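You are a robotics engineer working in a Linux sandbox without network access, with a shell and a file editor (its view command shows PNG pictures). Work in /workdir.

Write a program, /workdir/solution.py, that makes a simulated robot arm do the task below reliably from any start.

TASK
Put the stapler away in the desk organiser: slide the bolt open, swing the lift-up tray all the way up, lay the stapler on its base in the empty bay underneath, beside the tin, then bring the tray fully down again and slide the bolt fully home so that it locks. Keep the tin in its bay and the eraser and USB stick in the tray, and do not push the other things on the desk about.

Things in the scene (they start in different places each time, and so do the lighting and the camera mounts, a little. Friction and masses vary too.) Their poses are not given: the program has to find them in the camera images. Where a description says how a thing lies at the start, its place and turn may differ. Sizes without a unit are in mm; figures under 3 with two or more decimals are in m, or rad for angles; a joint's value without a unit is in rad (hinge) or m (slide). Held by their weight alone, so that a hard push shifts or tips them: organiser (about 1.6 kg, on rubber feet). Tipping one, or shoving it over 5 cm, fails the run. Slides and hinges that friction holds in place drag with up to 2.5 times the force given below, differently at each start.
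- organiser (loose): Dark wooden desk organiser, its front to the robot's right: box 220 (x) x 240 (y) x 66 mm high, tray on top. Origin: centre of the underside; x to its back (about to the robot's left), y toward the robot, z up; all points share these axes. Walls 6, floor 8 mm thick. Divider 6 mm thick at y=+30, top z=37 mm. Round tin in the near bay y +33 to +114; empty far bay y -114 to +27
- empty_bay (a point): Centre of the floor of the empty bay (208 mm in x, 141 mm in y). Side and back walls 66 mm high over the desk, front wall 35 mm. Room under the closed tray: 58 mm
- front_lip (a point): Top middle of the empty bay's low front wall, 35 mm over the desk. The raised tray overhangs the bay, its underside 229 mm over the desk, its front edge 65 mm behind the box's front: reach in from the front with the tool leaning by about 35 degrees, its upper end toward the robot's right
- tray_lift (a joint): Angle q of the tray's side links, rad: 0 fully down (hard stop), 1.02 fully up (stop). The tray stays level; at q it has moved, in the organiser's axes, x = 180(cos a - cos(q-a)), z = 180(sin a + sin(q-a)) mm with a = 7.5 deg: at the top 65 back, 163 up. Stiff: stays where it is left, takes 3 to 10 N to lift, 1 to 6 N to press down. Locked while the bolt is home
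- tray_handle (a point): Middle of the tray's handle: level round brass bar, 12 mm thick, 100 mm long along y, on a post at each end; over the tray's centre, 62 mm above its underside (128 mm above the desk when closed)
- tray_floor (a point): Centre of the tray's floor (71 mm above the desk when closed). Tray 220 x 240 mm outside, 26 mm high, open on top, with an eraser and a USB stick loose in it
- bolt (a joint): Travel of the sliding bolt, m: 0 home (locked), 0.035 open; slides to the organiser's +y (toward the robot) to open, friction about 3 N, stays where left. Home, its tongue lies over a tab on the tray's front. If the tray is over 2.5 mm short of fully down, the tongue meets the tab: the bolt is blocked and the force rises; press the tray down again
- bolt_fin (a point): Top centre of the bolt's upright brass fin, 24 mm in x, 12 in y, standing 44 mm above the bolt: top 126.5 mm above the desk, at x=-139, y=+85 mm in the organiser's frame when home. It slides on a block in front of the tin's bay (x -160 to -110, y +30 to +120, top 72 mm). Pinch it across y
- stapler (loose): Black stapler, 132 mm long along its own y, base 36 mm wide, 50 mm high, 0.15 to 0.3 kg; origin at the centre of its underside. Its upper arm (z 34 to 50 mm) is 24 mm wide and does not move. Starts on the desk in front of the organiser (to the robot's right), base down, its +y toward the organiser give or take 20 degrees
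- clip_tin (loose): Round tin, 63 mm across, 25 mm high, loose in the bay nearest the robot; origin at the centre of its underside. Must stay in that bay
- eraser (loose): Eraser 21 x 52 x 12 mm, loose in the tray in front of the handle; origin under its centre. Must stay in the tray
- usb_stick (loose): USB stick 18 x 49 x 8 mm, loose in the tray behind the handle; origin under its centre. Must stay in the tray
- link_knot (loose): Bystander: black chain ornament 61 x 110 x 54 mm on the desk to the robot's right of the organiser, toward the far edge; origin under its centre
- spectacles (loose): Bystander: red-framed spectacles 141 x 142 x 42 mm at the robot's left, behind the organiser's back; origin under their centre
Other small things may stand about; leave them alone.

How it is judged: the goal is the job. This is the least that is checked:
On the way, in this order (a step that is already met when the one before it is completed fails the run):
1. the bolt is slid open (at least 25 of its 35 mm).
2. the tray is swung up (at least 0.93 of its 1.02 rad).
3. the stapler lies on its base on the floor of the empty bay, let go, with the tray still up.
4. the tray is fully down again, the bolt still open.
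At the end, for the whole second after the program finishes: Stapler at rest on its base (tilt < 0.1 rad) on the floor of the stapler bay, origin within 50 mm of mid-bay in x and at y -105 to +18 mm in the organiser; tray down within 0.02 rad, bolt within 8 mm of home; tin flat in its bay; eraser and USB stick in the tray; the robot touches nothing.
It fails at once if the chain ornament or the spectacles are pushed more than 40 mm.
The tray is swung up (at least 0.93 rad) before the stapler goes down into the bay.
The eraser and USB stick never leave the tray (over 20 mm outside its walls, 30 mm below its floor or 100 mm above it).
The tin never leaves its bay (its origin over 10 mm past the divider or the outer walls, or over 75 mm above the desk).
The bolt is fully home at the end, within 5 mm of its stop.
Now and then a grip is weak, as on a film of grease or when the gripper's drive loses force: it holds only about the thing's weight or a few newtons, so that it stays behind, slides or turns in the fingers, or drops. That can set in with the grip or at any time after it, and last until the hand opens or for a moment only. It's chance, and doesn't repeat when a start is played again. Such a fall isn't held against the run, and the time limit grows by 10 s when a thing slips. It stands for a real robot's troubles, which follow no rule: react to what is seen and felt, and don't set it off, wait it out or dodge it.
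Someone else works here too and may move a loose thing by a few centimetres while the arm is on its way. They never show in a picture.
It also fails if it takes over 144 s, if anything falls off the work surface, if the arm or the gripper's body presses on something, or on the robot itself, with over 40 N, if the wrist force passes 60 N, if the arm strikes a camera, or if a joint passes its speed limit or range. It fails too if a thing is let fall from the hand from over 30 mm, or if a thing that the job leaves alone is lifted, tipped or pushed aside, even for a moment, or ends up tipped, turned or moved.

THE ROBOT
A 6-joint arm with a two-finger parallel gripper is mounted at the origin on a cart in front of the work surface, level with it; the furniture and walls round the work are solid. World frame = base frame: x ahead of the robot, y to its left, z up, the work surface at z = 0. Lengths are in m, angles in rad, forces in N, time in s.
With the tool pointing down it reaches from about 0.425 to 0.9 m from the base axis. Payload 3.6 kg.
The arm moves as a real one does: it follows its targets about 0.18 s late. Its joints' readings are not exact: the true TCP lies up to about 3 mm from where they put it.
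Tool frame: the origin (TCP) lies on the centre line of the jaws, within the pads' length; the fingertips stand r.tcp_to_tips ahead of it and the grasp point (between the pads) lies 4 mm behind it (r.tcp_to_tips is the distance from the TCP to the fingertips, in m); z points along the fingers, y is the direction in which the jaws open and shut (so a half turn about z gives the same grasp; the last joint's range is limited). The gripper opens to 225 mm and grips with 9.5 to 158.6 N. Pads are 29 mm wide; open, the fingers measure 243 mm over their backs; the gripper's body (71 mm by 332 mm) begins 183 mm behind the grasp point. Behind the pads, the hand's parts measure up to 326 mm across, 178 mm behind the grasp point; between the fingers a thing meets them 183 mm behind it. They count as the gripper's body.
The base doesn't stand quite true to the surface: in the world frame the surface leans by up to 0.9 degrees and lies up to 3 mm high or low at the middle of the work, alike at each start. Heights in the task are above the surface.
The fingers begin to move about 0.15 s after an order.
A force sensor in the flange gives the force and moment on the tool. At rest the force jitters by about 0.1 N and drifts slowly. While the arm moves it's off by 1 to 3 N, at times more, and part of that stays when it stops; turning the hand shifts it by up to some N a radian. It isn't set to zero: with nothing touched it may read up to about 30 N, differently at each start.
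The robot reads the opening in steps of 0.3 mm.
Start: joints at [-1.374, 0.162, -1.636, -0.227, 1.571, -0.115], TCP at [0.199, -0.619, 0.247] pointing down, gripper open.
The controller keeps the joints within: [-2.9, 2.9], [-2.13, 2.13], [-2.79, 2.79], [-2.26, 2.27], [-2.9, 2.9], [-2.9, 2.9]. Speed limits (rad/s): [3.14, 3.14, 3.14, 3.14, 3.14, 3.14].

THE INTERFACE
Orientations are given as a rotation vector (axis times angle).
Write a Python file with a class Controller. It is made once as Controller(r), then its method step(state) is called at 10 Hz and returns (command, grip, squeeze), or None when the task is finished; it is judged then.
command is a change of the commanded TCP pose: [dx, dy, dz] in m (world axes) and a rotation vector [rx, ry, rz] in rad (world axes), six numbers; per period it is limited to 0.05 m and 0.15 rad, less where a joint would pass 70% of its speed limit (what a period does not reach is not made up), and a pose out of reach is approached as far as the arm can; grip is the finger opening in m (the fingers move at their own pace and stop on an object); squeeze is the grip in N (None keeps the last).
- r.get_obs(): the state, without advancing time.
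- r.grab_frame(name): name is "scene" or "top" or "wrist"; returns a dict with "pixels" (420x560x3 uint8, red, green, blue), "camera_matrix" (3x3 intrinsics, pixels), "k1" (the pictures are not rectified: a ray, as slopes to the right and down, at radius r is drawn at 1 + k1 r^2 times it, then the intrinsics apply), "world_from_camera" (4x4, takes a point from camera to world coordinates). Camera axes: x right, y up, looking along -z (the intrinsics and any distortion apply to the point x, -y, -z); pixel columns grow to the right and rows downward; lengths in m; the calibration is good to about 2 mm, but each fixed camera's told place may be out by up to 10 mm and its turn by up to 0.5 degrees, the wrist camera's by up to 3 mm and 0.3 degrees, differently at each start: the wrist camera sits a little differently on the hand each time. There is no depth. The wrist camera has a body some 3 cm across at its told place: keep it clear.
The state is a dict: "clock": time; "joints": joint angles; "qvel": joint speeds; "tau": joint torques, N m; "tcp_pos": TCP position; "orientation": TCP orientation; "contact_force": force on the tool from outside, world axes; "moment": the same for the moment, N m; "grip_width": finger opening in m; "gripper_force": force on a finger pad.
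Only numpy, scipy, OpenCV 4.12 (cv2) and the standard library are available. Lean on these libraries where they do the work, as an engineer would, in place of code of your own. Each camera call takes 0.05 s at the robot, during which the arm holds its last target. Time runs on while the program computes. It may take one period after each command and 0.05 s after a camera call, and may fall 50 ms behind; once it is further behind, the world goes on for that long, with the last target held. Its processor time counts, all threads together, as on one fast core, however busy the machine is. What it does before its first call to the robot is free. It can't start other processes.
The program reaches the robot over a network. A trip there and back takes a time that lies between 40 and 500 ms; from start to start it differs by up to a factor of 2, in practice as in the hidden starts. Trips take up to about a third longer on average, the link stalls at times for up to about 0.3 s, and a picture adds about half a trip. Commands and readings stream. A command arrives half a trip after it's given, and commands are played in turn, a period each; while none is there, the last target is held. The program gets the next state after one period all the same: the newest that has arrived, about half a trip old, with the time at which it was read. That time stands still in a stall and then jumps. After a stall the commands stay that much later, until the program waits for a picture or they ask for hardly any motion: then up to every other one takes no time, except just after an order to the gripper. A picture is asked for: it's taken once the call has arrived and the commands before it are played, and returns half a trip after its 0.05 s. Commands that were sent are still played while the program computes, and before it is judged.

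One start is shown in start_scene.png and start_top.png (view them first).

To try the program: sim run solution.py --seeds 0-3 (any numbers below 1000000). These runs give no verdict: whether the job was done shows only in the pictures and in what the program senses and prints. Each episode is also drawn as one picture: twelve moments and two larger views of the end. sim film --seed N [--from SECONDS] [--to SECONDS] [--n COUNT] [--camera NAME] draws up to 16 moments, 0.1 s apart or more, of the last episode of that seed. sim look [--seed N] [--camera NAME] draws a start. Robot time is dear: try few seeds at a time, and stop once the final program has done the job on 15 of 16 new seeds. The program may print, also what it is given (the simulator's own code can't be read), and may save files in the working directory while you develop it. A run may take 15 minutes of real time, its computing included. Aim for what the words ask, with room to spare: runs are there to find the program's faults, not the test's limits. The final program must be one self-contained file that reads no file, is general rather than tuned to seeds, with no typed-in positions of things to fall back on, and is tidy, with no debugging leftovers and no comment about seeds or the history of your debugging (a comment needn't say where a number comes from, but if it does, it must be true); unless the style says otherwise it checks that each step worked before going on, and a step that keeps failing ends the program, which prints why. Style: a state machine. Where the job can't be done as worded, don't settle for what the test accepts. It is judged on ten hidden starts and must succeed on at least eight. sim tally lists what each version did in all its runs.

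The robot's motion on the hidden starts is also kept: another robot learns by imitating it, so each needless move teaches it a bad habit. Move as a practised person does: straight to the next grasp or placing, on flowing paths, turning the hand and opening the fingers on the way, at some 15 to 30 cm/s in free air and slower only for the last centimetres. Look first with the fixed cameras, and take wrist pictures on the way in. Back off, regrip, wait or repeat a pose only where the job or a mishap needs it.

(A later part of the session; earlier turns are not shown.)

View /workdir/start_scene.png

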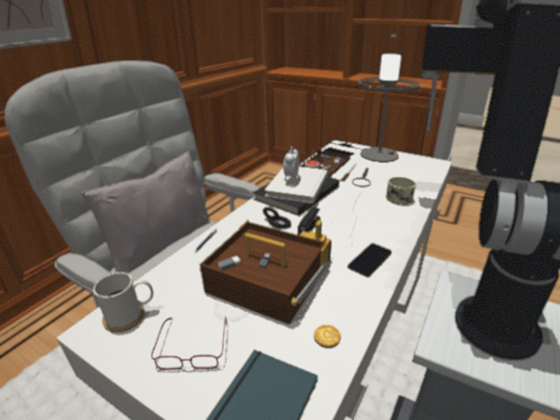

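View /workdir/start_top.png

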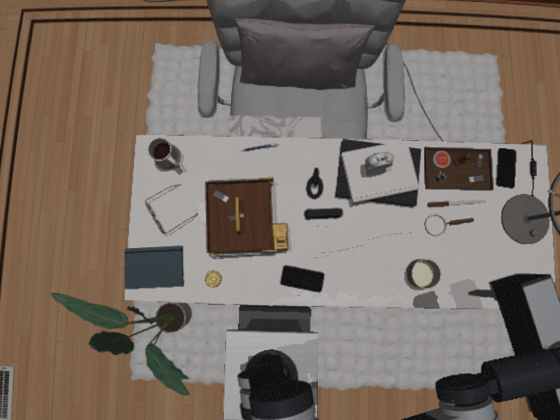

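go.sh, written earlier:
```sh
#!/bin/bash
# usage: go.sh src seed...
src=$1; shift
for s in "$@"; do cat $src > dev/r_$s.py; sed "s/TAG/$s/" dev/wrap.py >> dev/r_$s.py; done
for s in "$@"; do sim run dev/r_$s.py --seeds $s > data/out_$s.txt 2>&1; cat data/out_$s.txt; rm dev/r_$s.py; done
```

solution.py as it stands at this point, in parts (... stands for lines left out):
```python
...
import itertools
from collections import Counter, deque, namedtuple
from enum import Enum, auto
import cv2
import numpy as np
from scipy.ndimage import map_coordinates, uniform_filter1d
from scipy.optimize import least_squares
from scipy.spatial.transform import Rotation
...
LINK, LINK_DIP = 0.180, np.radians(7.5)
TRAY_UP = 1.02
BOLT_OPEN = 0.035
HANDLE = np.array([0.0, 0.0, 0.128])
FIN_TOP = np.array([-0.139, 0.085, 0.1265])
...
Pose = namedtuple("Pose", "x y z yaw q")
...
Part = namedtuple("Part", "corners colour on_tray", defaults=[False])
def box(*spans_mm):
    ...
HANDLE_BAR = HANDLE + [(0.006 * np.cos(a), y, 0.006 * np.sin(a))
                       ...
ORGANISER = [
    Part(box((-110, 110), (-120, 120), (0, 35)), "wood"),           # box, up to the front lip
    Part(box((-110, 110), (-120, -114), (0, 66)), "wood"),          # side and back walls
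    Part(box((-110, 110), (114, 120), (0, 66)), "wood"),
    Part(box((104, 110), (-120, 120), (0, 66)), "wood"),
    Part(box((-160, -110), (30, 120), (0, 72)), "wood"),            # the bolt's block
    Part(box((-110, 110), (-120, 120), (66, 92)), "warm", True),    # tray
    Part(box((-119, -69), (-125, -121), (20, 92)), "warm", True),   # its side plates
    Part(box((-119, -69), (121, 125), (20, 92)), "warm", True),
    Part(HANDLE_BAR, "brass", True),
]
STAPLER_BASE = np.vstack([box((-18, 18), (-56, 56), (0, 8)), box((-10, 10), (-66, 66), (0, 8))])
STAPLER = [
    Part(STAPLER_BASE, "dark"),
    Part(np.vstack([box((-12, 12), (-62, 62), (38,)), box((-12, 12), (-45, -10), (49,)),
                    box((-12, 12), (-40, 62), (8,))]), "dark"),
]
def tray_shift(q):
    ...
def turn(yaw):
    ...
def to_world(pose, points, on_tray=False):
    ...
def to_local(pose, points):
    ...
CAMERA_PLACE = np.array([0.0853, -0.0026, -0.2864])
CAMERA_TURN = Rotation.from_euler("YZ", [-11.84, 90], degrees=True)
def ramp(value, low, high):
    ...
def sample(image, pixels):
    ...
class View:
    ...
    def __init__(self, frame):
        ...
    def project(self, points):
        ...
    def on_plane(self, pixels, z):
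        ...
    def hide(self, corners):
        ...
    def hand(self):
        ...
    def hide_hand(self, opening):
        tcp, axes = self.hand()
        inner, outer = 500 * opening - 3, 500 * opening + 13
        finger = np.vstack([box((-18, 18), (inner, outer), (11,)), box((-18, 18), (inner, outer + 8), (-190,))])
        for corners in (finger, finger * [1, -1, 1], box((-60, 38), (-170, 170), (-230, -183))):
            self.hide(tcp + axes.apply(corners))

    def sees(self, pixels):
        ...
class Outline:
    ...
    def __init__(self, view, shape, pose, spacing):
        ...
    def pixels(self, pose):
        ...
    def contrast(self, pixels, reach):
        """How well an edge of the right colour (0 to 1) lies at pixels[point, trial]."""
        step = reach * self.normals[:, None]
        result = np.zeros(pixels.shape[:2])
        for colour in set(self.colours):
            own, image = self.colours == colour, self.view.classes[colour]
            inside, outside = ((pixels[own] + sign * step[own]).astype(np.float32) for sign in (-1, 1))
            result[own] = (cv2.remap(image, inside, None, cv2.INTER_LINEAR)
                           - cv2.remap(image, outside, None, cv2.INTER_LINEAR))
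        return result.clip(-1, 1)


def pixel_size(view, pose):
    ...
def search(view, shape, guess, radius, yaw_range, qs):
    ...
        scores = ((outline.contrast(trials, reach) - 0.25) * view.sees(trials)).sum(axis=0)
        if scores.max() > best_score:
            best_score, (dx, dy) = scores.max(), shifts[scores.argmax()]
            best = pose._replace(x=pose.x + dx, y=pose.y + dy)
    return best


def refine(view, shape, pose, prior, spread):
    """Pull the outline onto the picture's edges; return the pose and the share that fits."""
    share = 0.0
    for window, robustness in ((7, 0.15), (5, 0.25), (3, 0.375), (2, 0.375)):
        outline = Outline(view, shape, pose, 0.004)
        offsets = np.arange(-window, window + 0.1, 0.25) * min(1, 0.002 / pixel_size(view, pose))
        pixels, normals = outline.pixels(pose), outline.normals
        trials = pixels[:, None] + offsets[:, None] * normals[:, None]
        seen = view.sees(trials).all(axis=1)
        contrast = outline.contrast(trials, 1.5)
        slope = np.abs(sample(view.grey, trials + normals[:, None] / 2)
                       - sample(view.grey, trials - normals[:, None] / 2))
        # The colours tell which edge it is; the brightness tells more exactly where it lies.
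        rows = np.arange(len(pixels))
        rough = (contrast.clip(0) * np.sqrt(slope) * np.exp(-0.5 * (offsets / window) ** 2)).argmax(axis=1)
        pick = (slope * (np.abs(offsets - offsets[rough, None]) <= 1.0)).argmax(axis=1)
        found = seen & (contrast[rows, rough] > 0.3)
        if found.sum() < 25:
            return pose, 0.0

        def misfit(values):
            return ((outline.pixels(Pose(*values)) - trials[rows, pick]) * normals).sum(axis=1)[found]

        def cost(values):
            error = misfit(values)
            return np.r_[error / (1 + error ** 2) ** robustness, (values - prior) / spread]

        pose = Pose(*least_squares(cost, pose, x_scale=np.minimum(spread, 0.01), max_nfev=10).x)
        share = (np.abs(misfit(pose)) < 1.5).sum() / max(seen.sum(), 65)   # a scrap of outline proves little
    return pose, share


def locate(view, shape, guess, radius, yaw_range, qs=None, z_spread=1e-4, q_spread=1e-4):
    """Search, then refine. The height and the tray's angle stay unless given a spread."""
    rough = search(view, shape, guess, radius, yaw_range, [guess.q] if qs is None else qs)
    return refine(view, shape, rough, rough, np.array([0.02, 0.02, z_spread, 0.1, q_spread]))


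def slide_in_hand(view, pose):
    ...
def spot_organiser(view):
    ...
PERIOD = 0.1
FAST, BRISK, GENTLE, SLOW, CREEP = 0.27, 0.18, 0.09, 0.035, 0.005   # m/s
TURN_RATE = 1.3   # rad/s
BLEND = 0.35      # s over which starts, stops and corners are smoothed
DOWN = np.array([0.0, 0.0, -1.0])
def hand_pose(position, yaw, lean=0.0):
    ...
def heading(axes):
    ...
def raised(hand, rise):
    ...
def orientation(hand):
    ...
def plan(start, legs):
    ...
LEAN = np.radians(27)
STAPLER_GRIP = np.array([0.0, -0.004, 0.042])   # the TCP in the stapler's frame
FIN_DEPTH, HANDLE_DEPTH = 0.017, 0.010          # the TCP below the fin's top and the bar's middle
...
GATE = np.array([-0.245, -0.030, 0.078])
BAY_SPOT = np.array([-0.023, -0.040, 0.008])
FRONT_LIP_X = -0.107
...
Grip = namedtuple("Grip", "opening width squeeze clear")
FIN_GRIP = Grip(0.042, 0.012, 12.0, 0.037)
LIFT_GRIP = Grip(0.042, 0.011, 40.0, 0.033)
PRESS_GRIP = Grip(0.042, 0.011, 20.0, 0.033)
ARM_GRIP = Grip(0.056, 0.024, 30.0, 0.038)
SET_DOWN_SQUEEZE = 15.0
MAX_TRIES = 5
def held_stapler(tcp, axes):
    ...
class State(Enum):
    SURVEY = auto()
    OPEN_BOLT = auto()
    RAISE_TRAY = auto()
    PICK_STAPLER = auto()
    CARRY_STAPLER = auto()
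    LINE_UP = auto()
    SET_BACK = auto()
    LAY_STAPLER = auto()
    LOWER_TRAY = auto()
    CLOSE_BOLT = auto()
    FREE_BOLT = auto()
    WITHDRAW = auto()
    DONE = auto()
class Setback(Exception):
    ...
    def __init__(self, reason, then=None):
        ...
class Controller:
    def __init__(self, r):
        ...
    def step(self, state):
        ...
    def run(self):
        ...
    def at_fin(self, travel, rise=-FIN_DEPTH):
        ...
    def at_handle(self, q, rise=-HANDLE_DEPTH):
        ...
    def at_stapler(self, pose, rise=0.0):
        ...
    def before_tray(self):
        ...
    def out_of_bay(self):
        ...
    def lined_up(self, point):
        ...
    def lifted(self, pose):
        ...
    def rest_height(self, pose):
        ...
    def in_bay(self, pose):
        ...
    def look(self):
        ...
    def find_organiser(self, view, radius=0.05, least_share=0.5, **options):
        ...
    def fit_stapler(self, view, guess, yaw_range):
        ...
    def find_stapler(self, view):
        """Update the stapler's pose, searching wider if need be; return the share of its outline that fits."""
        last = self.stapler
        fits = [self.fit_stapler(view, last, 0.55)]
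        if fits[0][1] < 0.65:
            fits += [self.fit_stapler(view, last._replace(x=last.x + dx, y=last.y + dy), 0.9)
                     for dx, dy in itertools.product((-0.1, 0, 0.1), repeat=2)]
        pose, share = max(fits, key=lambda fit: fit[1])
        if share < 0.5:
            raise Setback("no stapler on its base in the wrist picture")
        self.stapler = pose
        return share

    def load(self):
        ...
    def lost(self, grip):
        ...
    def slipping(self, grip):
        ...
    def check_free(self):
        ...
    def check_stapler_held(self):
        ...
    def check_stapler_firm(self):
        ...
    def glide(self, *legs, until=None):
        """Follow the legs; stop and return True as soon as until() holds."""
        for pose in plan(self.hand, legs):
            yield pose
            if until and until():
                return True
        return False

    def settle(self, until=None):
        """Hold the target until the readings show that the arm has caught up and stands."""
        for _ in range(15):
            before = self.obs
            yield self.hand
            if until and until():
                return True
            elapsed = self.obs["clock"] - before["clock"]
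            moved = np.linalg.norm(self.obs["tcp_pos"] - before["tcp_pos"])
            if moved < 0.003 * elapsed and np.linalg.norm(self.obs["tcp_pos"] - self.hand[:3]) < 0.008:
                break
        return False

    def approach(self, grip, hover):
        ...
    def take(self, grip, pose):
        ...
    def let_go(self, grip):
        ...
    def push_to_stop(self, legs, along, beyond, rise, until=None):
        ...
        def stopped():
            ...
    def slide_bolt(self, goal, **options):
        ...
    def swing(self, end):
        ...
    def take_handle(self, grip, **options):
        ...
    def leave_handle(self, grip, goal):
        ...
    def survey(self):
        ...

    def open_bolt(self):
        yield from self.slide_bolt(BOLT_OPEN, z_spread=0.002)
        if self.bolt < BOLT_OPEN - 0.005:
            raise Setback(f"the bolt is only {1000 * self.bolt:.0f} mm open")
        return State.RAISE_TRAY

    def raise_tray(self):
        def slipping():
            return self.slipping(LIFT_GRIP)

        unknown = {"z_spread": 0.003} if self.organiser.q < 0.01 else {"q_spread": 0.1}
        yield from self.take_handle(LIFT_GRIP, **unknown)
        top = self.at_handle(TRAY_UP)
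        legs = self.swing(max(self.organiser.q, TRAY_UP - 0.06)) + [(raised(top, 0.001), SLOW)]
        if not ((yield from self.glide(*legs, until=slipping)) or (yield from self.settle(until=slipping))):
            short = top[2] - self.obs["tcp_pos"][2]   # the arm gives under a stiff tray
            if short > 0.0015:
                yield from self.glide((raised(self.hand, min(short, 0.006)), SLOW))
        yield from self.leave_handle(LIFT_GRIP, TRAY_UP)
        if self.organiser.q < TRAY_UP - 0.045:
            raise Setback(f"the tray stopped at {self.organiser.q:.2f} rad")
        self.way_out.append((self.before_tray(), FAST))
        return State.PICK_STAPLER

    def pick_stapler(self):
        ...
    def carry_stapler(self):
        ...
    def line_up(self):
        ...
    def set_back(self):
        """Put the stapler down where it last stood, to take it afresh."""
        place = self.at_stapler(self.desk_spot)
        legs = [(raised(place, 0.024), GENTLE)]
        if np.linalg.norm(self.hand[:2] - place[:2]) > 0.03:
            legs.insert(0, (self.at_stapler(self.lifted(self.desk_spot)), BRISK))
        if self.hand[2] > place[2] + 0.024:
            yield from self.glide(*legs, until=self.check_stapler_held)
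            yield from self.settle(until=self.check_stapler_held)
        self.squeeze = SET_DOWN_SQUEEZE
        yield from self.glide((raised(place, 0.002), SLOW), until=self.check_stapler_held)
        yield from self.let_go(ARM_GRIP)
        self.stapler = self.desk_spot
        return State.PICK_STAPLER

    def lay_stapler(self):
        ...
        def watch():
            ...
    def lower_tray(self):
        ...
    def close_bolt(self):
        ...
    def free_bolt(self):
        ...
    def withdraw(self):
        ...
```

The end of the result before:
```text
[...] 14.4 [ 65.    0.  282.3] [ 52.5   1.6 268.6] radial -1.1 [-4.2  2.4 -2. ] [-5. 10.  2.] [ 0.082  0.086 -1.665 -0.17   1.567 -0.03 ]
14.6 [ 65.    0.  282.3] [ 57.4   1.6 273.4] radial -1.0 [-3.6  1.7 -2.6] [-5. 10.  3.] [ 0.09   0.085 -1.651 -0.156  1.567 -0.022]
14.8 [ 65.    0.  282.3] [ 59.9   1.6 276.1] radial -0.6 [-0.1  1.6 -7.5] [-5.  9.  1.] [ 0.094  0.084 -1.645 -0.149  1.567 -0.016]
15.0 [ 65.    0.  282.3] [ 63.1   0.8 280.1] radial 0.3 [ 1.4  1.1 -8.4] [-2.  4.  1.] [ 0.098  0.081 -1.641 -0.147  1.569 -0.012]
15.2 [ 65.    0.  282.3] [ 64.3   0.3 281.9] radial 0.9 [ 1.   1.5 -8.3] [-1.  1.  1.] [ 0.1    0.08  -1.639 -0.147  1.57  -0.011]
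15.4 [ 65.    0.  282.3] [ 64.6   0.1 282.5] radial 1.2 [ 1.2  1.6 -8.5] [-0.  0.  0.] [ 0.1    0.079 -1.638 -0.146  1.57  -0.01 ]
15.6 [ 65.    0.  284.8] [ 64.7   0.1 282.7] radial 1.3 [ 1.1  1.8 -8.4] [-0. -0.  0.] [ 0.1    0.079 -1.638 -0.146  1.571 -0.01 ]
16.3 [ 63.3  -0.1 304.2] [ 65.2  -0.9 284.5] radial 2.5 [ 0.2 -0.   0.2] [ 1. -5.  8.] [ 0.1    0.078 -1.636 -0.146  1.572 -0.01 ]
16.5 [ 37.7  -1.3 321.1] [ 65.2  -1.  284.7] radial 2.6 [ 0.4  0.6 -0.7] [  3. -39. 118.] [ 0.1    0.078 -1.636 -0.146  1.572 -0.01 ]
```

```bash
cd /workdir; python3 - <<'E'
s=open('dev/p2.py').read()
old=s[s.index("        if not ((yield from self.glide(*legs, until=slipping))"):s.index("        yield from self.leave_handle(LIFT_GRIP")]
new='''        slipped = (yield from self.glide(*legs, until=slipping)) or (yield from self.settle(until=slipping))
        # Under the tray's drag the arm can stick short of its target; a nudge frees it.
        for _ in range(3):
            short = top[2] - self.obs["tcp_pos"][2]
            if slipped or -0.0025 < short < 0.002:
                break
            yield from self.glide((raised(self.hand, min(short, 0.0015)), SLOW))
            slipped = yield from self.settle(until=slipping, least=7)
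'''
s=s.replace(old,new)
s=s.replace('''    def settle(self, until=None):
        """Hold the target until the readings show that the arm has caught up and stands."""
        for _ in range(15):
''','''    def settle(self, until=None, least=0):
        """Hold the target, for least periods or more, until the readings show that the arm stands."""
        for period in range(1, 16):
''')
s=s.replace('''            if moved < 0.003 * elapsed and np.linalg.norm(self.obs["tcp_pos"] - self.hand[:3]) < 0.008:
''','''            near = np.linalg.norm(self.obs["tcp_pos"] - self.hand[:3]) < 0.012
            if period >= least and near and moved < 0.003 * elapsed:
''')
open('dev/p2.py','w').write(s)
E
cat dev/p1.py dev/p2.py > solution.py; grep -n -A22 "def raise_tray" solution.py
sed 's/return State.PICK_STAPLER$/return State.DONE/' solution.py > dev/short.py; dev/go.sh dev/short.py 103; python3 -c "
exec(open('dev/an.py').read()); trace(103,14.5,21,2)"
```

```text
678:    def raise_tray(self):
679-        def slipping():
680-            return self.slipping(LIFT_GRIP)
681-
682-        unknown = {"z_spread": 0.003} if self.organiser.q < 0.01 else {"q_spread": 0.1}
683-        yield from self.take_handle(LIFT_GRIP, **unknown)
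684-        top = self.at_handle(TRAY_UP)
685-        legs = self.swing(max(self.organiser.q, TRAY_UP - 0.06)) + [(raised(top, 0.001), SLOW)]
686-        slipped = (yield from self.glide(*legs, until=slipping)) or (yield from self.settle(until=slipping))
687-        # Under the tray's drag the arm can stick short of its target; a nudge frees it.
688-        for _ in range(3):
689-            short = top[2] - self.obs["tcp_pos"][2]
690-            if slipped or -0.0025 < short < 0.002:
691-                break
692-            yield from self.glide((raised(self.hand, min(short, 0.0015)), SLOW))
693-            slipped = yield from self.settle(until=slipping, least=7)
694-        yield from self.leave_handle(LIFT_GRIP, TRAY_UP)
695-        if self.organiser.q < TRAY_UP - 0.045:
696-            raise Setback(f"the tray stopped at {self.organiser.q:.2f} rad")
697-        self.way_out.append((self.before_tray(), FAST))
698-        return State.PICK_STAPLER
699-
700-    def pick_stapler(self):
seed 103: ran (20.87 s, 0.52 s of it while the program computed)
  peaks (forces smoothed over 0.04 s; joint_speed as a share of its limit): {'wrist_N': 24.26, 'joint_speed': 0.33}; upsets: ['stapler was moved 18 mm at 2.5 s']
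  printed:
       fit 0 0.5 org [576.6, 26.5, -0.0, 1705.6, -0.0] 0.99
       fit 0 0.5 stp [419.2, -298.2, -0.0, 131.7, 0.0] 1.0
       fit 1 4.1 org [569.3, 11.9, -5.4, 1713.6, -0.0] 0.86
       fit 2 8.7 org [567.0, 10.8, -5.4, 1706.7, 0.0] 0.74
       fit 3 11.3 org [570.0, 4.9, -6.1, 1703.8, 0.0] 0.8
       fit 4 19.3 org [570.4, 3.2, -6.0, 1689.2, 1021.9] 0.76
    The stapler is put away and the organiser is locked.
seed 103 drawn, picture: /workdir/pics/film_32_103.png
1 run
14.65 [561.6  67.5 274.3] [564.3  20.2 212.3] [-0.6 -2.2 12.4] [-1.37  0.68  0.1 ] 0.0 11.1 40.0
14.85 [561.4  69.4 276.2] [563.   32.9 233.6] [-0.8 -3.6 12.3] [-2.19  0.23  0.07] 0.0 11.1 40.0
15.05 [561.4  69.4 276.2] [561.6  48.2 253. ] [-0.  -3.5 13.6] [-2.21  0.48  0.03] 0.0 11.1 40.0
15.25 [561.4  69.4 276.2] [560.4  57.9 263.5] [-2.5 -3.1 15.1] [-2.11  0.68  0.01] 0.0 11.1 40.0
15.45 [561.4  69.4 276.2] [559.9  61.9 267.5] [-1.9 -2.9 14.3] [-1.96  0.57  0.03] 0.0 11.1 40.0
15.64 [561.4  69.4 276.2] [559.7  62.9 268.5] [-1.6 -2.7 14. ] [-1.93  0.5   0.05] 0.0 11.1 40.0
15.84 [561.4  69.4 276.9] [559.7  63.  268.6] [-1.  -2.9 13.9] [-1.93  0.46  0.02] 0.0 11.1 40.0
16.05 [561.4  69.4 277.7] [559.7  63.1 268.6] [-1.1 -3.  13.9] [-1.95  0.47  0.04] 0.0 11.1 40.0
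16.25 [561.4  69.4 277.7] [559.7  63.1 268.7] [-1.1 -2.7 14. ] [-1.92  0.45  0.05] 0.0 11.1 40.0
16.45 [561.4  69.4 277.7] [559.6  63.1 268.8] [-0.5 -1.5 12.1] [-1.38  0.22  0.04] 0.0 11.1 40.0
16.65 [561.4  69.4 277.7] [559.9  66.  272.8] [-0.5  3.4  6.8] [0.06 0.29 0.  ] 0.0 11.1 40.0
16.84 [561.4  69.4 277.7] [560.9  68.1 276.5] [-0.7  3.1  7.7] [-0.11  0.51 -0.08] 0.0 11.1 40.0
17.05 [561.4  69.4 277.7] [561.2  68.8 277.7] [-1.3  2.8  7.2] [-0.15  0.6  -0.09] 0.0 11.1 40.0
17.25 [561.4  69.4 276.4] [561.4  68.9 278. ] [-0.9  2.4  6.5] [-0.31  0.57 -0.07] 0.0 11.1 40.0
17.44 [561.4  69.4 275. ] [561.3  69.  278.1] [-0.7  2.2  6.2] [-0.38  0.47 -0.09] 0.0 11.1 40.0
17.65 [561.4  69.4 275. ] [561.4  69.1 278.1] [-0.7  2.2  6.3] [-0.41  0.44 -0.1 ] 0.0 11.1 40.0
17.85 [561.4  69.4 275. ] [561.4  69.1 278.1] [-0.5  2.   6. ] [-0.42  0.47 -0.09] 0.0 11.1 40.0
18.05 [561.4  69.4 275. ] [561.4  69.1 278.1] [-1.6  2.   5.3] [-0.45  0.71 -0.09] 0.0 11.1 40.0
18.15 [561.4  69.4 275. ] [562.5  69.1 278.7] [0.3 1.7 6.3] [-0.58  0.24 -0.17] 0.0 11.1 40.1
18.45 [561.4  69.4 275. ] [562.3  69.7 277.2] [-1.3  6.5 13.5] [ 1.    0.75 -0.15] 0.0 11.1 40.1
18.65 [561.4  69.4 275. ] [562.2  69.8 277.1] [-1.3  6.6 13.9] [ 0.99  0.73 -0.16] 0.042 11.1 40.1
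```

```bash
cd /workdir; python3 - <<'E'
s=open('dev/p2.py').read()
s=s.replace('''            short = top[2] - self.obs["tcp_pos"][2]
            if slipped or -0.0025 < short < 0.002:
                break
            yield from self.glide((raised(self.hand, min(short, 0.0015)), SLOW))
''','''            if slipped or self.obs["tcp_pos"][2] > top[2] - 0.002:
                break
            yield from self.glide((raised(self.hand, 0.0015), SLOW))
''')
open('dev/p2.py','w').write(s)
s=open('dev/p1.py').read()
s=s.replace("def refine(view, shape, pose, prior, spread):","def refine(view, shape, pose, spread):").replace('''that fits."""
    share = 0.0
''','''that fits."""
    prior, share = pose, 0.0
''').replace("refine(view, shape, rough, rough, np","refine(view, shape, rough, np").replace("of the right colour (0 to 1) lies","of the right colour (up to 1) lies")
s=s.replace("inner, outer = 500 * opening - 3, 500 * opening + 13\n","inner, outer = 500 * opening - 3, 500 * opening + 13   # mm from the centre line\n")
open('dev/p1.py','w').write(s)
E
cat dev/p1.py dev/p2.py > solution.py; sed -n 325,790p solution.py
```

```bash
cd /workdir; sim run solution.py --seeds 200-207
```

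```text
LEAN = np.radians(27)
STAPLER_GRIP = np.array([0.0, -0.004, 0.042])   # the TCP in the stapler's frame
FIN_DEPTH, HANDLE_DEPTH = 0.017, 0.010          # the TCP below the fin's top and the bar's middle
# Places of the stapler in the organiser's frame: lined up before the bay, higher than the
# chain ornament; and laid down in the bay.
GATE = np.array([-0.245, -0.030, 0.078])
BAY_SPOT = np.array([-0.023, -0.040, 0.008])
FRONT_LIP_X = -0.107

# Opening on the way in, width of the thing, squeeze, and the rise that frees the fingertips.
# The light squeezes let the pads slip before the force at a hard stop gets large.
Grip = namedtuple("Grip", "opening width squeeze clear")
FIN_GRIP = Grip(0.042, 0.012, 12.0, 0.037)
LIFT_GRIP = Grip(0.042, 0.011, 40.0, 0.033)
PRESS_GRIP = Grip(0.042, 0.011, 20.0, 0.033)
ARM_GRIP = Grip(0.056, 0.024, 30.0, 0.038)
SET_DOWN_SQUEEZE = 15.0

MAX_TRIES = 5


def held_stapler(tcp, axes):
    """The pose of a stapler that sits in the fingers as it was taken."""
    yaw = heading(axes) + np.pi / 2
    return Pose(*(tcp - turn(yaw) @ STAPLER_GRIP), yaw, 0.0)


class State(Enum):
    SURVEY = auto()
    OPEN_BOLT = auto()
    RAISE_TRAY = auto()
    PICK_STAPLER = auto()
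    CARRY_STAPLER = auto()
    LINE_UP = auto()
    SET_BACK = auto()
    LAY_STAPLER = auto()
    LOWER_TRAY = auto()
    CLOSE_BOLT = auto()
    FREE_BOLT = auto()
    WITHDRAW = auto()
    DONE = auto()


class Setback(Exception):
    """A step did not work; the machine goes on in the given state, or repeats the present one."""

    def __init__(self, reason, then=None):
        super().__init__(reason)
        self.then = then


class Controller:
    def __init__(self, r):
        cv2.setNumThreads(1)
        self.robot = r
        self.obs = None
        self.hand = None                    # the commanded pose
        self.opening, self.squeeze = FIN_GRIP.opening, FIN_GRIP.squeeze
        self.free_force = np.zeros(3)       # the sensor's reading with nothing touched
        self.way_out = []                   # legs that take the hand clear of what it last touched
        self.organiser = self.stapler = None
        self.desk_spot = None               # where the stapler last stood on the desk
        self.last_held = None               # the latest reading with the stapler in the fingers
        self.bolt = 0.0
        self.machine = self.run()

    def step(self, state):
        self.obs = state
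        if self.hand is None:
            self.hand = hand_pose(state["tcp_pos"], heading(Rotation.from_rotvec(state["orientation"])))
        target = next(self.machine, None)
        if target is None:
            return None
        rotation = orientation(target) * orientation(self.hand).inv()
        command = np.r_[target[:3] - self.hand[:3], rotation.as_rotvec()]
        self.hand = target
        return command, self.opening, self.squeeze

    def run(self):
        """The state machine. Each state yields a hand pose a period and returns the next state."""
        handlers = {
            State.SURVEY: self.survey,
            State.OPEN_BOLT: self.open_bolt,
            State.RAISE_TRAY: self.raise_tray,
            State.PICK_STAPLER: self.pick_stapler,
            State.CARRY_STAPLER: self.carry_stapler,
            State.LINE_UP: self.line_up,
            State.SET_BACK: self.set_back,
            State.LAY_STAPLER: self.lay_stapler,
            State.LOWER_TRAY: self.lower_tray,
            State.CLOSE_BOLT: self.close_bolt,
            State.FREE_BOLT: self.free_bolt,
            State.WITHDRAW: self.withdraw,
        }
        state, failures = State.SURVEY, Counter()
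        while state is not State.DONE:
            try:
                state = yield from handlers[state]()
            except Setback as setback:
                failures[state] += 1
                print(f"{self.obs['clock']:.1f} s, {state.name}: {setback}")
                if failures[state] >= MAX_TRIES:
                    print(f"Giving up: {state.name} failed {MAX_TRIES} times.")
                    return
                state = setback.then or state
        print("The stapler is put away and the organiser is locked.")

    # ------------------------------------------------------------ places

    def at_fin(self, travel, rise=-FIN_DEPTH):
        return hand_pose(to_world(self.organiser, FIN_TOP + [0, travel, rise]), self.organiser.yaw - np.pi)

    def at_handle(self, q, rise=-HANDLE_DEPTH):
        return hand_pose(to_world(self.organiser, HANDLE + tray_shift(q) + [0, 0, rise]),
                         self.organiser.yaw - np.pi / 2)

    def at_stapler(self, pose, rise=0.0):
        return hand_pose(to_world(pose, STAPLER_GRIP + [0, 0, rise]), pose.yaw - np.pi / 2, LEAN)

    def before_tray(self):
        """In front of the raised tray's top, half turned between the handle's and the bay's pose."""
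        return hand_pose(to_world(self.organiser, np.array([-0.115, -0.01, 0.315])),
                         self.organiser.yaw - 0.75 * np.pi, LEAN / 2)

    def out_of_bay(self):
        return [(self.at_stapler(self.lined_up([-0.095, BAY_SPOT[1], 0.13])), BRISK), (self.before_tray(), FAST)]

    def lined_up(self, point):
        """The stapler's pose at a point of the organiser, lengthwise to the bay."""
        return Pose(*to_world(self.organiser, np.array(point)), self.organiser.yaw - np.pi / 2, 0.0)

    def lifted(self, pose):
        """The stapler at carrying height, drawn back if it has to pass the bolt."""
        x, y, _ = to_local(self.organiser, pose[:3])
        if y > 0 and x < -0.16:
            x = min(x, GATE[0])
        return self.lined_up([x, y, GATE[2]])._replace(yaw=pose.yaw)

    def rest_height(self, pose):
        """About how high over the desk the stapler rests there: in the bay, across its lip, or 0."""
        x, y, _ = to_local(self.organiser, pose[:3])
        if y > 0.03 or x < FRONT_LIP_X - 0.069:
            return 0.0
        return max(BAY_SPOT[2], 0.022 - 0.2 * abs(x - FRONT_LIP_X))

    def in_bay(self, pose):
        x, y, _ = to_local(self.organiser, to_world(pose, STAPLER_BASE)).T
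        return x.min() > -0.098 and x.max() < 0.107 and y.min() > -0.117 and y.max() < 0.030

    # ------------------------------------------------------------ sensing

    def look(self):
        opening = self.obs["grip_width"]
        view = View(self.robot.grab_frame("wrist"))
        self.obs = self.robot.get_obs()
        view.hide_hand(opening)
        return view

    def find_organiser(self, view, radius=0.05, least_share=0.5, **options):
        pose, share = locate(view, ORGANISER, self.organiser, radius, 2 * radius, **options)
        if share < least_share:
            raise Setback("the organiser cannot be made out in the wrist picture")
        self.organiser = pose._replace(q=float(np.clip(pose.q, 0, TRAY_UP)))

    def fit_stapler(self, view, guess, yaw_range):
        """Locate the stapler near the guess, at the height of whatever it rests on there."""
        pose = guess
        for _ in range(3):
            height = self.rest_height(pose)
            pose, share = locate(view, STAPLER, guess._replace(z=self.organiser.z + height), 0.06, yaw_range)
            if abs(self.rest_height(pose) - height) < 0.003:
                break
        return pose, share

    def find_stapler(self, view):
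        """Update the stapler's pose, searching wider if need be; return the share of its outline that fits."""
        last = self.stapler
        fits = [self.fit_stapler(view, last, 0.55)]
        if fits[0][1] < 0.65:
            fits += [self.fit_stapler(view, last._replace(x=last.x + dx, y=last.y + dy), 0.9)
                     for dx, dy in itertools.product((-0.1, 0, 0.1), repeat=2)]
        pose, share = max(fits, key=lambda fit: fit[1])
        if share < 0.5:
            raise Setback("no stapler on its base in the wrist picture")
        self.stapler = pose
        return share

    def load(self):
        return self.obs["contact_force"] - self.free_force

    def lost(self, grip):
        return self.obs["grip_width"] < 0.6 * grip.width

    def slipping(self, grip):
        return self.lost(grip) or self.obs["gripper_force"] < 0.5 * grip.squeeze

    def check_free(self):
        if np.linalg.norm(self.load()) > 14:
            self.way_out = [(np.r_[self.obs["tcp_pos"] - 0.03 * DOWN, self.hand[3:]], BRISK)]
            raise Setback("the hand met something on its way down")

    def check_stapler_held(self):
        if abs(self.obs["grip_width"] - ARM_GRIP.width) < 0.003:
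            self.last_held = self.obs
        if self.lost(ARM_GRIP):
            self.stapler = held_stapler(self.last_held["tcp_pos"], Rotation.from_rotvec(self.last_held["orientation"]))
            self.way_out = []
            raise Setback("the stapler slipped from the fingers", State.PICK_STAPLER)

    def check_stapler_firm(self):
        self.check_stapler_held()
        if self.stapler == self.desk_spot and self.slipping(ARM_GRIP):
            raise Setback("the grip on the stapler has gone weak", State.SET_BACK)

    # ------------------------------------------------------------ moves

    def glide(self, *legs, until=None):
        """Follow the legs; stop and return True as soon as until() holds."""
        for pose in plan(self.hand, legs):
            yield pose
            if until and until():
                return True
        return False

    def settle(self, until=None, least=0):
        """Hold the target, for least periods or more, until the readings show that the arm stands."""
        for period in range(1, 16):
            before = self.obs
            yield self.hand
            if until and until():
                return True
            elapsed = self.obs["clock"] - before["clock"]
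            moved = np.linalg.norm(self.obs["tcp_pos"] - before["tcp_pos"])
            near = np.linalg.norm(self.obs["tcp_pos"] - self.hand[:3]) < 0.012
            if period >= least and near and moved < 0.003 * elapsed:
                break
        return False

    def approach(self, grip, hover):
        """Leave the last place, set the fingers on the way, and take a picture from hover."""
        self.opening, self.squeeze = grip.opening, grip.squeeze
        way_out, self.way_out = self.way_out, []
        yield from self.glide(*way_out, (hover, FAST))
        view = self.look()
        self.free_force = self.obs["contact_force"]
        return view

    def take(self, grip, pose):
        """Come down on the pose, close the fingers, and check what they hold."""
        yield from self.glide((raised(pose, grip.clear), BRISK), (pose, GENTLE), until=self.check_free)
        self.opening = 0.0
        shut = 0
        for _ in range(25):
            yield self.hand
            width = self.obs["grip_width"]
            if width > grip.opening - 0.002:
                self.check_free()
            shut += width < grip.width + 0.007
            if shut and (shut > 3 or not self.slipping(grip)):
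                break
        if self.lost(grip) or not shut:
            yield from self.let_go(grip)
            raise Setback(f"the fingers closed to {1000 * width:.0f} mm, not {1000 * grip.width:.0f}")

    def let_go(self, grip):
        """Open the fingers; return a picture, taken in the time they need to get going."""
        self.opening = grip.opening
        yield self.hand
        self.way_out = [(raised(self.hand, grip.clear + 0.012), BRISK)]
        return self.look()

    def push_to_stop(self, legs, along, beyond, rise, until=None):
        """Follow the legs, then creep on until the force rises over the drag. True if it did."""
        goal = legs[-1][0]
        drag, felt = deque([0.0], maxlen=4), False

        def stopped():
            nonlocal felt
            resistance = -self.load() @ along
            if (goal[:3] - self.obs["tcp_pos"]) @ along > 0.008:
                drag.append(resistance)
                felt = resistance > 22
            else:
                felt = resistance > min(drag) + rise
            return bool(until and until()) or felt

        if not (yield from self.glide(*legs, (goal + np.r_[beyond * along, 0, 0], CREEP), until=stopped)):
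            yield from self.settle(until=stopped)
        if felt:
            # The readings are late, so the target has run on; take that back.
            ahead = (self.hand[:3] - self.obs["tcp_pos"]) @ along
            yield self.hand - np.r_[np.clip(ahead - 0.002, 0, 0.04) * along, 0, 0]
        return felt

    def slide_bolt(self, goal, **options):
        """Pinch the fin, slide it to its stop, and measure where it was left. True if a stop was felt."""
        view = yield from self.approach(FIN_GRIP, self.at_fin(self.bolt, 0.05))
        self.find_organiser(view, **options)
        yield from self.take(FIN_GRIP, self.at_fin(self.bolt))
        way = 1.0 if goal else -1.0
        legs = [(self.at_fin(goal + way * 0.002), SLOW)]   # the arm trails a little under the drag
        felt = yield from self.push_to_stop(legs, turn(self.organiser.yaw) @ [0, way, 0], 0.005, 4.0)
        forced_open = max(self.obs["grip_width"] - FIN_GRIP.width, 0) / 2
        view = yield from self.let_go(FIN_GRIP)
        try:
            self.find_organiser(view, 0.03)
        finally:
            travel = to_local(self.organiser, view.hand()[0])[1] - FIN_TOP[1] - way * forced_open
            self.bolt = float(np.clip(travel, 0, BOLT_OPEN))
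        return felt

    def swing(self, end):
        """Legs along the handle's arc from where the tray stands."""
        start = self.organiser.q
        return [(self.at_handle(q), 0.15) for q in np.linspace(start, end, 2 + int(abs(end - start) / 0.06))[1:]]

    def take_handle(self, grip, **options):
        view = yield from self.approach(grip, self.at_handle(self.organiser.q, 0.05))
        self.find_organiser(view, **options)
        yield from self.take(grip, self.at_handle(self.organiser.q))

    def leave_handle(self, grip, goal):
        """Let go of the handle and see whether the tray stands at the goal's angle, or else at which."""
        view = yield from self.let_go(grip)
        try:
            self.find_organiser(view, 0.016, least_share=0.62, qs=[goal], q_spread=0.03)
        except Setback:
            self.find_organiser(view, 0.016, qs=np.linspace(0, TRAY_UP, 35), q_spread=0.03)
        over = self.hand.copy()
        over[2] = max(over[2], self.at_handle(self.organiser.q, grip.clear)[2])
        self.way_out = [(over, BRISK)]

    # ------------------------------------------------------------ states

    def survey(self):
        yield self.hand
        view = View(self.robot.grab_frame("top"))
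        guess = spot_organiser(view)
        pose, share = locate(view, ORGANISER, guess, 0.025, 0.45) if guess else (None, 0.0)
        if share < 0.7:
            raise Setback("no organiser in the top picture")
        self.organiser = pose
        self.stapler, share = locate(view, STAPLER, self.lined_up([-0.34, 0.06, 0]), 0.2, 0.9)
        if share < 0.7:
            raise Setback("no stapler in the top picture")
        return State.OPEN_BOLT

    def open_bolt(self):
        yield from self.slide_bolt(BOLT_OPEN, z_spread=0.002)
        if self.bolt < BOLT_OPEN - 0.005:
            raise Setback(f"the bolt is only {1000 * self.bolt:.0f} mm open")
        return State.RAISE_TRAY

    def raise_tray(self):
        def slipping():
            return self.slipping(LIFT_GRIP)

        unknown = {"z_spread": 0.003} if self.organiser.q < 0.01 else {"q_spread": 0.1}
        yield from self.take_handle(LIFT_GRIP, **unknown)
        top = self.at_handle(TRAY_UP)
        legs = self.swing(max(self.organiser.q, TRAY_UP - 0.06)) + [(raised(top, 0.001), SLOW)]
        slipped = (yield from self.glide(*legs, until=slipping)) or (yield from self.settle(until=slipping))
        # Under the tray's drag the arm can stick short of its target; a nudge frees it.
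        for _ in range(3):
            if slipped or self.obs["tcp_pos"][2] > top[2] - 0.002:
                break
            yield from self.glide((raised(self.hand, 0.0015), SLOW))
            slipped = yield from self.settle(until=slipping, least=7)
        yield from self.leave_handle(LIFT_GRIP, TRAY_UP)
        if self.organiser.q < TRAY_UP - 0.045:
            raise Setback(f"the tray stopped at {self.organiser.q:.2f} rad")
        self.way_out.append((self.before_tray(), FAST))
        return State.PICK_STAPLER

    def pick_stapler(self):
        self.stapler = self.stapler._replace(z=self.organiser.z + self.rest_height(self.stapler))
        view = yield from self.approach(ARM_GRIP, self.at_stapler(self.stapler, 0.065))
        share = self.find_stapler(view)
        if self.in_bay(self.stapler):
            if share < 0.7:
                raise Setback("the stapler is in the bay, but does not seem to lie on its base")
            self.way_out = self.out_of_bay()
            return State.LOWER_TRAY
        if self.rest_height(self.stapler) == 0:
            self.desk_spot = self.stapler
        # Near the raised tray the hand may turn only so far before its body's end swings into it.
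        room = -0.02 - to_local(self.organiser, self.stapler[:3])[0]
        play, lane = np.arcsin(np.clip(room / 0.166, 0, 1)), self.organiser.yaw - np.pi / 2
        grasp = self.stapler._replace(yaw=np.clip(self.stapler.yaw, lane - play, lane + play))
        yield from self.take(ARM_GRIP, self.at_stapler(grasp))
        self.last_held = self.obs
        return State.CARRY_STAPLER

    def carry_stapler(self):
        up = self.at_stapler(self.lifted(self.stapler))
        up[3] = self.hand[3]
        yield from self.glide((up, BRISK), (self.at_stapler(self.lined_up(GATE)), FAST),
                              until=self.check_stapler_firm)
        return State.LINE_UP

    def line_up(self):
        yield self.hand
        view = self.look()
        self.check_stapler_firm()
        self.free_force = self.obs["contact_force"]
        held = held_stapler(*view.hand())
        if self.desk_spot and not -0.010 < slide_in_hand(view, held) < 0.015:
            raise Setback("the stapler has shifted in the fingers", State.SET_BACK)
        view.hide(to_world(held, box((-22, 22), (-70, 70), (0, 50))))
        self.find_organiser(view)
        return State.LAY_STAPLER

    def set_back(self):
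        """Put the stapler down where it last stood, to take it afresh."""
        place = self.at_stapler(self.desk_spot)
        legs = [(raised(place, 0.024), GENTLE)]
        if np.linalg.norm(self.hand[:2] - place[:2]) > 0.03:
            legs.insert(0, (self.at_stapler(self.lifted(self.desk_spot)), BRISK))
        if self.hand[2] > place[2] + 0.024:
            yield from self.glide(*legs, until=self.check_stapler_held)
            yield from self.settle(until=self.check_stapler_held)
        self.squeeze = SET_DOWN_SQUEEZE
        yield from self.glide((raised(place, 0.002), SLOW), until=self.check_stapler_held)
        yield from self.let_go(ARM_GRIP)
        self.stapler = self.desk_spot
        return State.PICK_STAPLER

    def lay_stapler(self):
        place = self.lined_up(BAY_SPOT)
        down = self.at_stapler(place)

        def watch():
            self.check_stapler_held()
            if self.hand[2] < down[2] + 0.02:
                self.squeeze = SET_DOWN_SQUEEZE

        # Slow over the last stretch, where fingers that had just lost the stapler would come down on it.
        legs = [(raised(down, 0.062), BRISK), (raised(down, 0.037), GENTLE),
                (raised(down, 0.024), SLOW), (raised(down, 0.005), 0.016)]
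        felt = yield from self.push_to_stop(legs, DOWN, 0.016, 4.0, until=watch)
        gap = self.obs["tcp_pos"][2] - down[2]
        if gap > 0.025:
            yield from self.glide((raised(self.hand, 0.01), BRISK), (self.at_stapler(self.lined_up(GATE)), BRISK))
            raise Setback("the stapler met something on its way into the bay", State.LINE_UP)
        view = yield from self.let_go(ARM_GRIP)
        pose, share = locate(view, STAPLER, place, 0.02, 0)
        self.stapler = place
        if not (felt and gap < 0.012 and share > 0.42 and self.in_bay(pose)):
            raise Setback("not sure that the stapler lies flat in the bay", State.PICK_STAPLER)
        self.way_out = self.out_of_bay()
        return State.LOWER_TRAY

    def lower_tray(self):
        yield from self.take_handle(PRESS_GRIP, q_spread=0.1)
        legs = self.swing(min(self.organiser.q, 0.06)) + [(self.at_handle(0.005), SLOW)]
        felt = yield from self.push_to_stop(legs, DOWN, 0.008, 6.0, until=lambda: self.slipping(PRESS_GRIP))
        yield from self.leave_handle(PRESS_GRIP, 0.0)
        if self.organiser.q > 0.015 or not felt:
            raise Setback(f"the tray is not surely on its stop, at {self.organiser.q:.2f} rad")
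        self.organiser = self.organiser._replace(q=0.0)
        return State.CLOSE_BOLT

    def close_bolt(self):
        felt = yield from self.slide_bolt(0.0)
        if felt and self.bolt > 0.010:
            raise Setback("the bolt is blocked by the tray's tab", State.FREE_BOLT)
```

```text
seed 200: ran (46.03 s, 0.7 s of it while the program computed)
  peaks (forces smoothed over 0.04 s; joint_speed as a share of its limit): {'wrist_N': 29.51, 'joint_speed': 0.33}
  printed:
    The stapler is put away and the organiser is locked.
seed 201: ran (54.33 s, 0.44 s of it while the program computed)
  peaks (forces smoothed over 0.04 s; joint_speed as a share of its limit): {'wrist_N': 30.67, 'joint_speed': 0.34}
  printed:
    22.6 s, CARRY_STAPLER: the grip on the stapler has gone weak
    The stapler is put away and the organiser is locked.
seed 202: ran (59.03 s, 0.47 s of it while the program computed)
  peaks (forces smoothed over 0.04 s; joint_speed as a share of its limit): {'wrist_N': 30.75, 'joint_speed': 0.34}
  printed:
    25.2 s, LINE_UP: the stapler has shifted in the fingers
    The stapler is put away and the organiser is locked.
seed 203: ran (47.92 s, 0.54 s of it while the program computed)
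  peaks (forces smoothed over 0.04 s; joint_speed as a share of its limit): {'wrist_N': 30.89, 'joint_speed': 0.33}; upsets: ['stapler was moved 23 mm at 4.9 s']
  printed:
    The stapler is put away and the organiser is locked.
seed 204: ran (47.96 s, 0.57 s of it while the program computed)
  peaks (forces smoothed over 0.04 s; joint_speed as a share of its limit): {'wrist_N': 29.28, 'joint_speed': 0.35}
  printed:
    The stapler is put away and the organiser is locked.
seed 205: ran (46.01 s, 0.45 s of it while the program computed)
  peaks (forces smoothed over 0.04 s; joint_speed as a share of its limit): {'wrist_N': 27.12, 'joint_speed': 0.36}; upsets: ['stapler was moved 21 mm at 2.7 s']
  printed:
    The stapler is put away and the organiser is locked.
seed 206: stopped at 25.57 s: the force at the wrist passed 60 N (25.57 s, 0.37 s of it while the program computed)
  peaks (forces smoothed over 0.04 s; joint_speed as a share of its limit): {'wrist_N': 63.17, 'joint_speed': 0.35}; upsets: ['stapler was moved 22 mm at 21.2 s']
  printed:
    24.3 s, CARRY_STAPLER: the grip on the stapler has gone weak
    25.1 s, SET_BACK: the stapler slipped from the fingers
seed 207: ran (46.98 s, 0.62 s of it while the program computed)
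  peaks (forces smoothed over 0.04 s; joint_speed as a share of its limit): {'wrist_N': 31.95, 'joint_speed': 0.34}; upsets: ['stapler was moved 16 mm at 2.7 s']
  printed:
    The stapler is put away and the organiser is locked.
seed 200 drawn, picture: /workdir/pics/film_40_200.png
seed 201 drawn, picture: /workdir/pics/film_40_201.png
seed 202 drawn, picture: /workdir/pics/film_40_202.png
seed 203 drawn, picture: /workdir/pics/film_40_203.png
seed 204 drawn, picture: /workdir/pics/film_40_204.png
seed 205 drawn, picture: /workdir/pics/film_40_205.png
seed 206 drawn, picture: /workdir/pics/film_40_206.png
seed 207 drawn, picture: /workdir/pics/film_40_207.png
8 run
```

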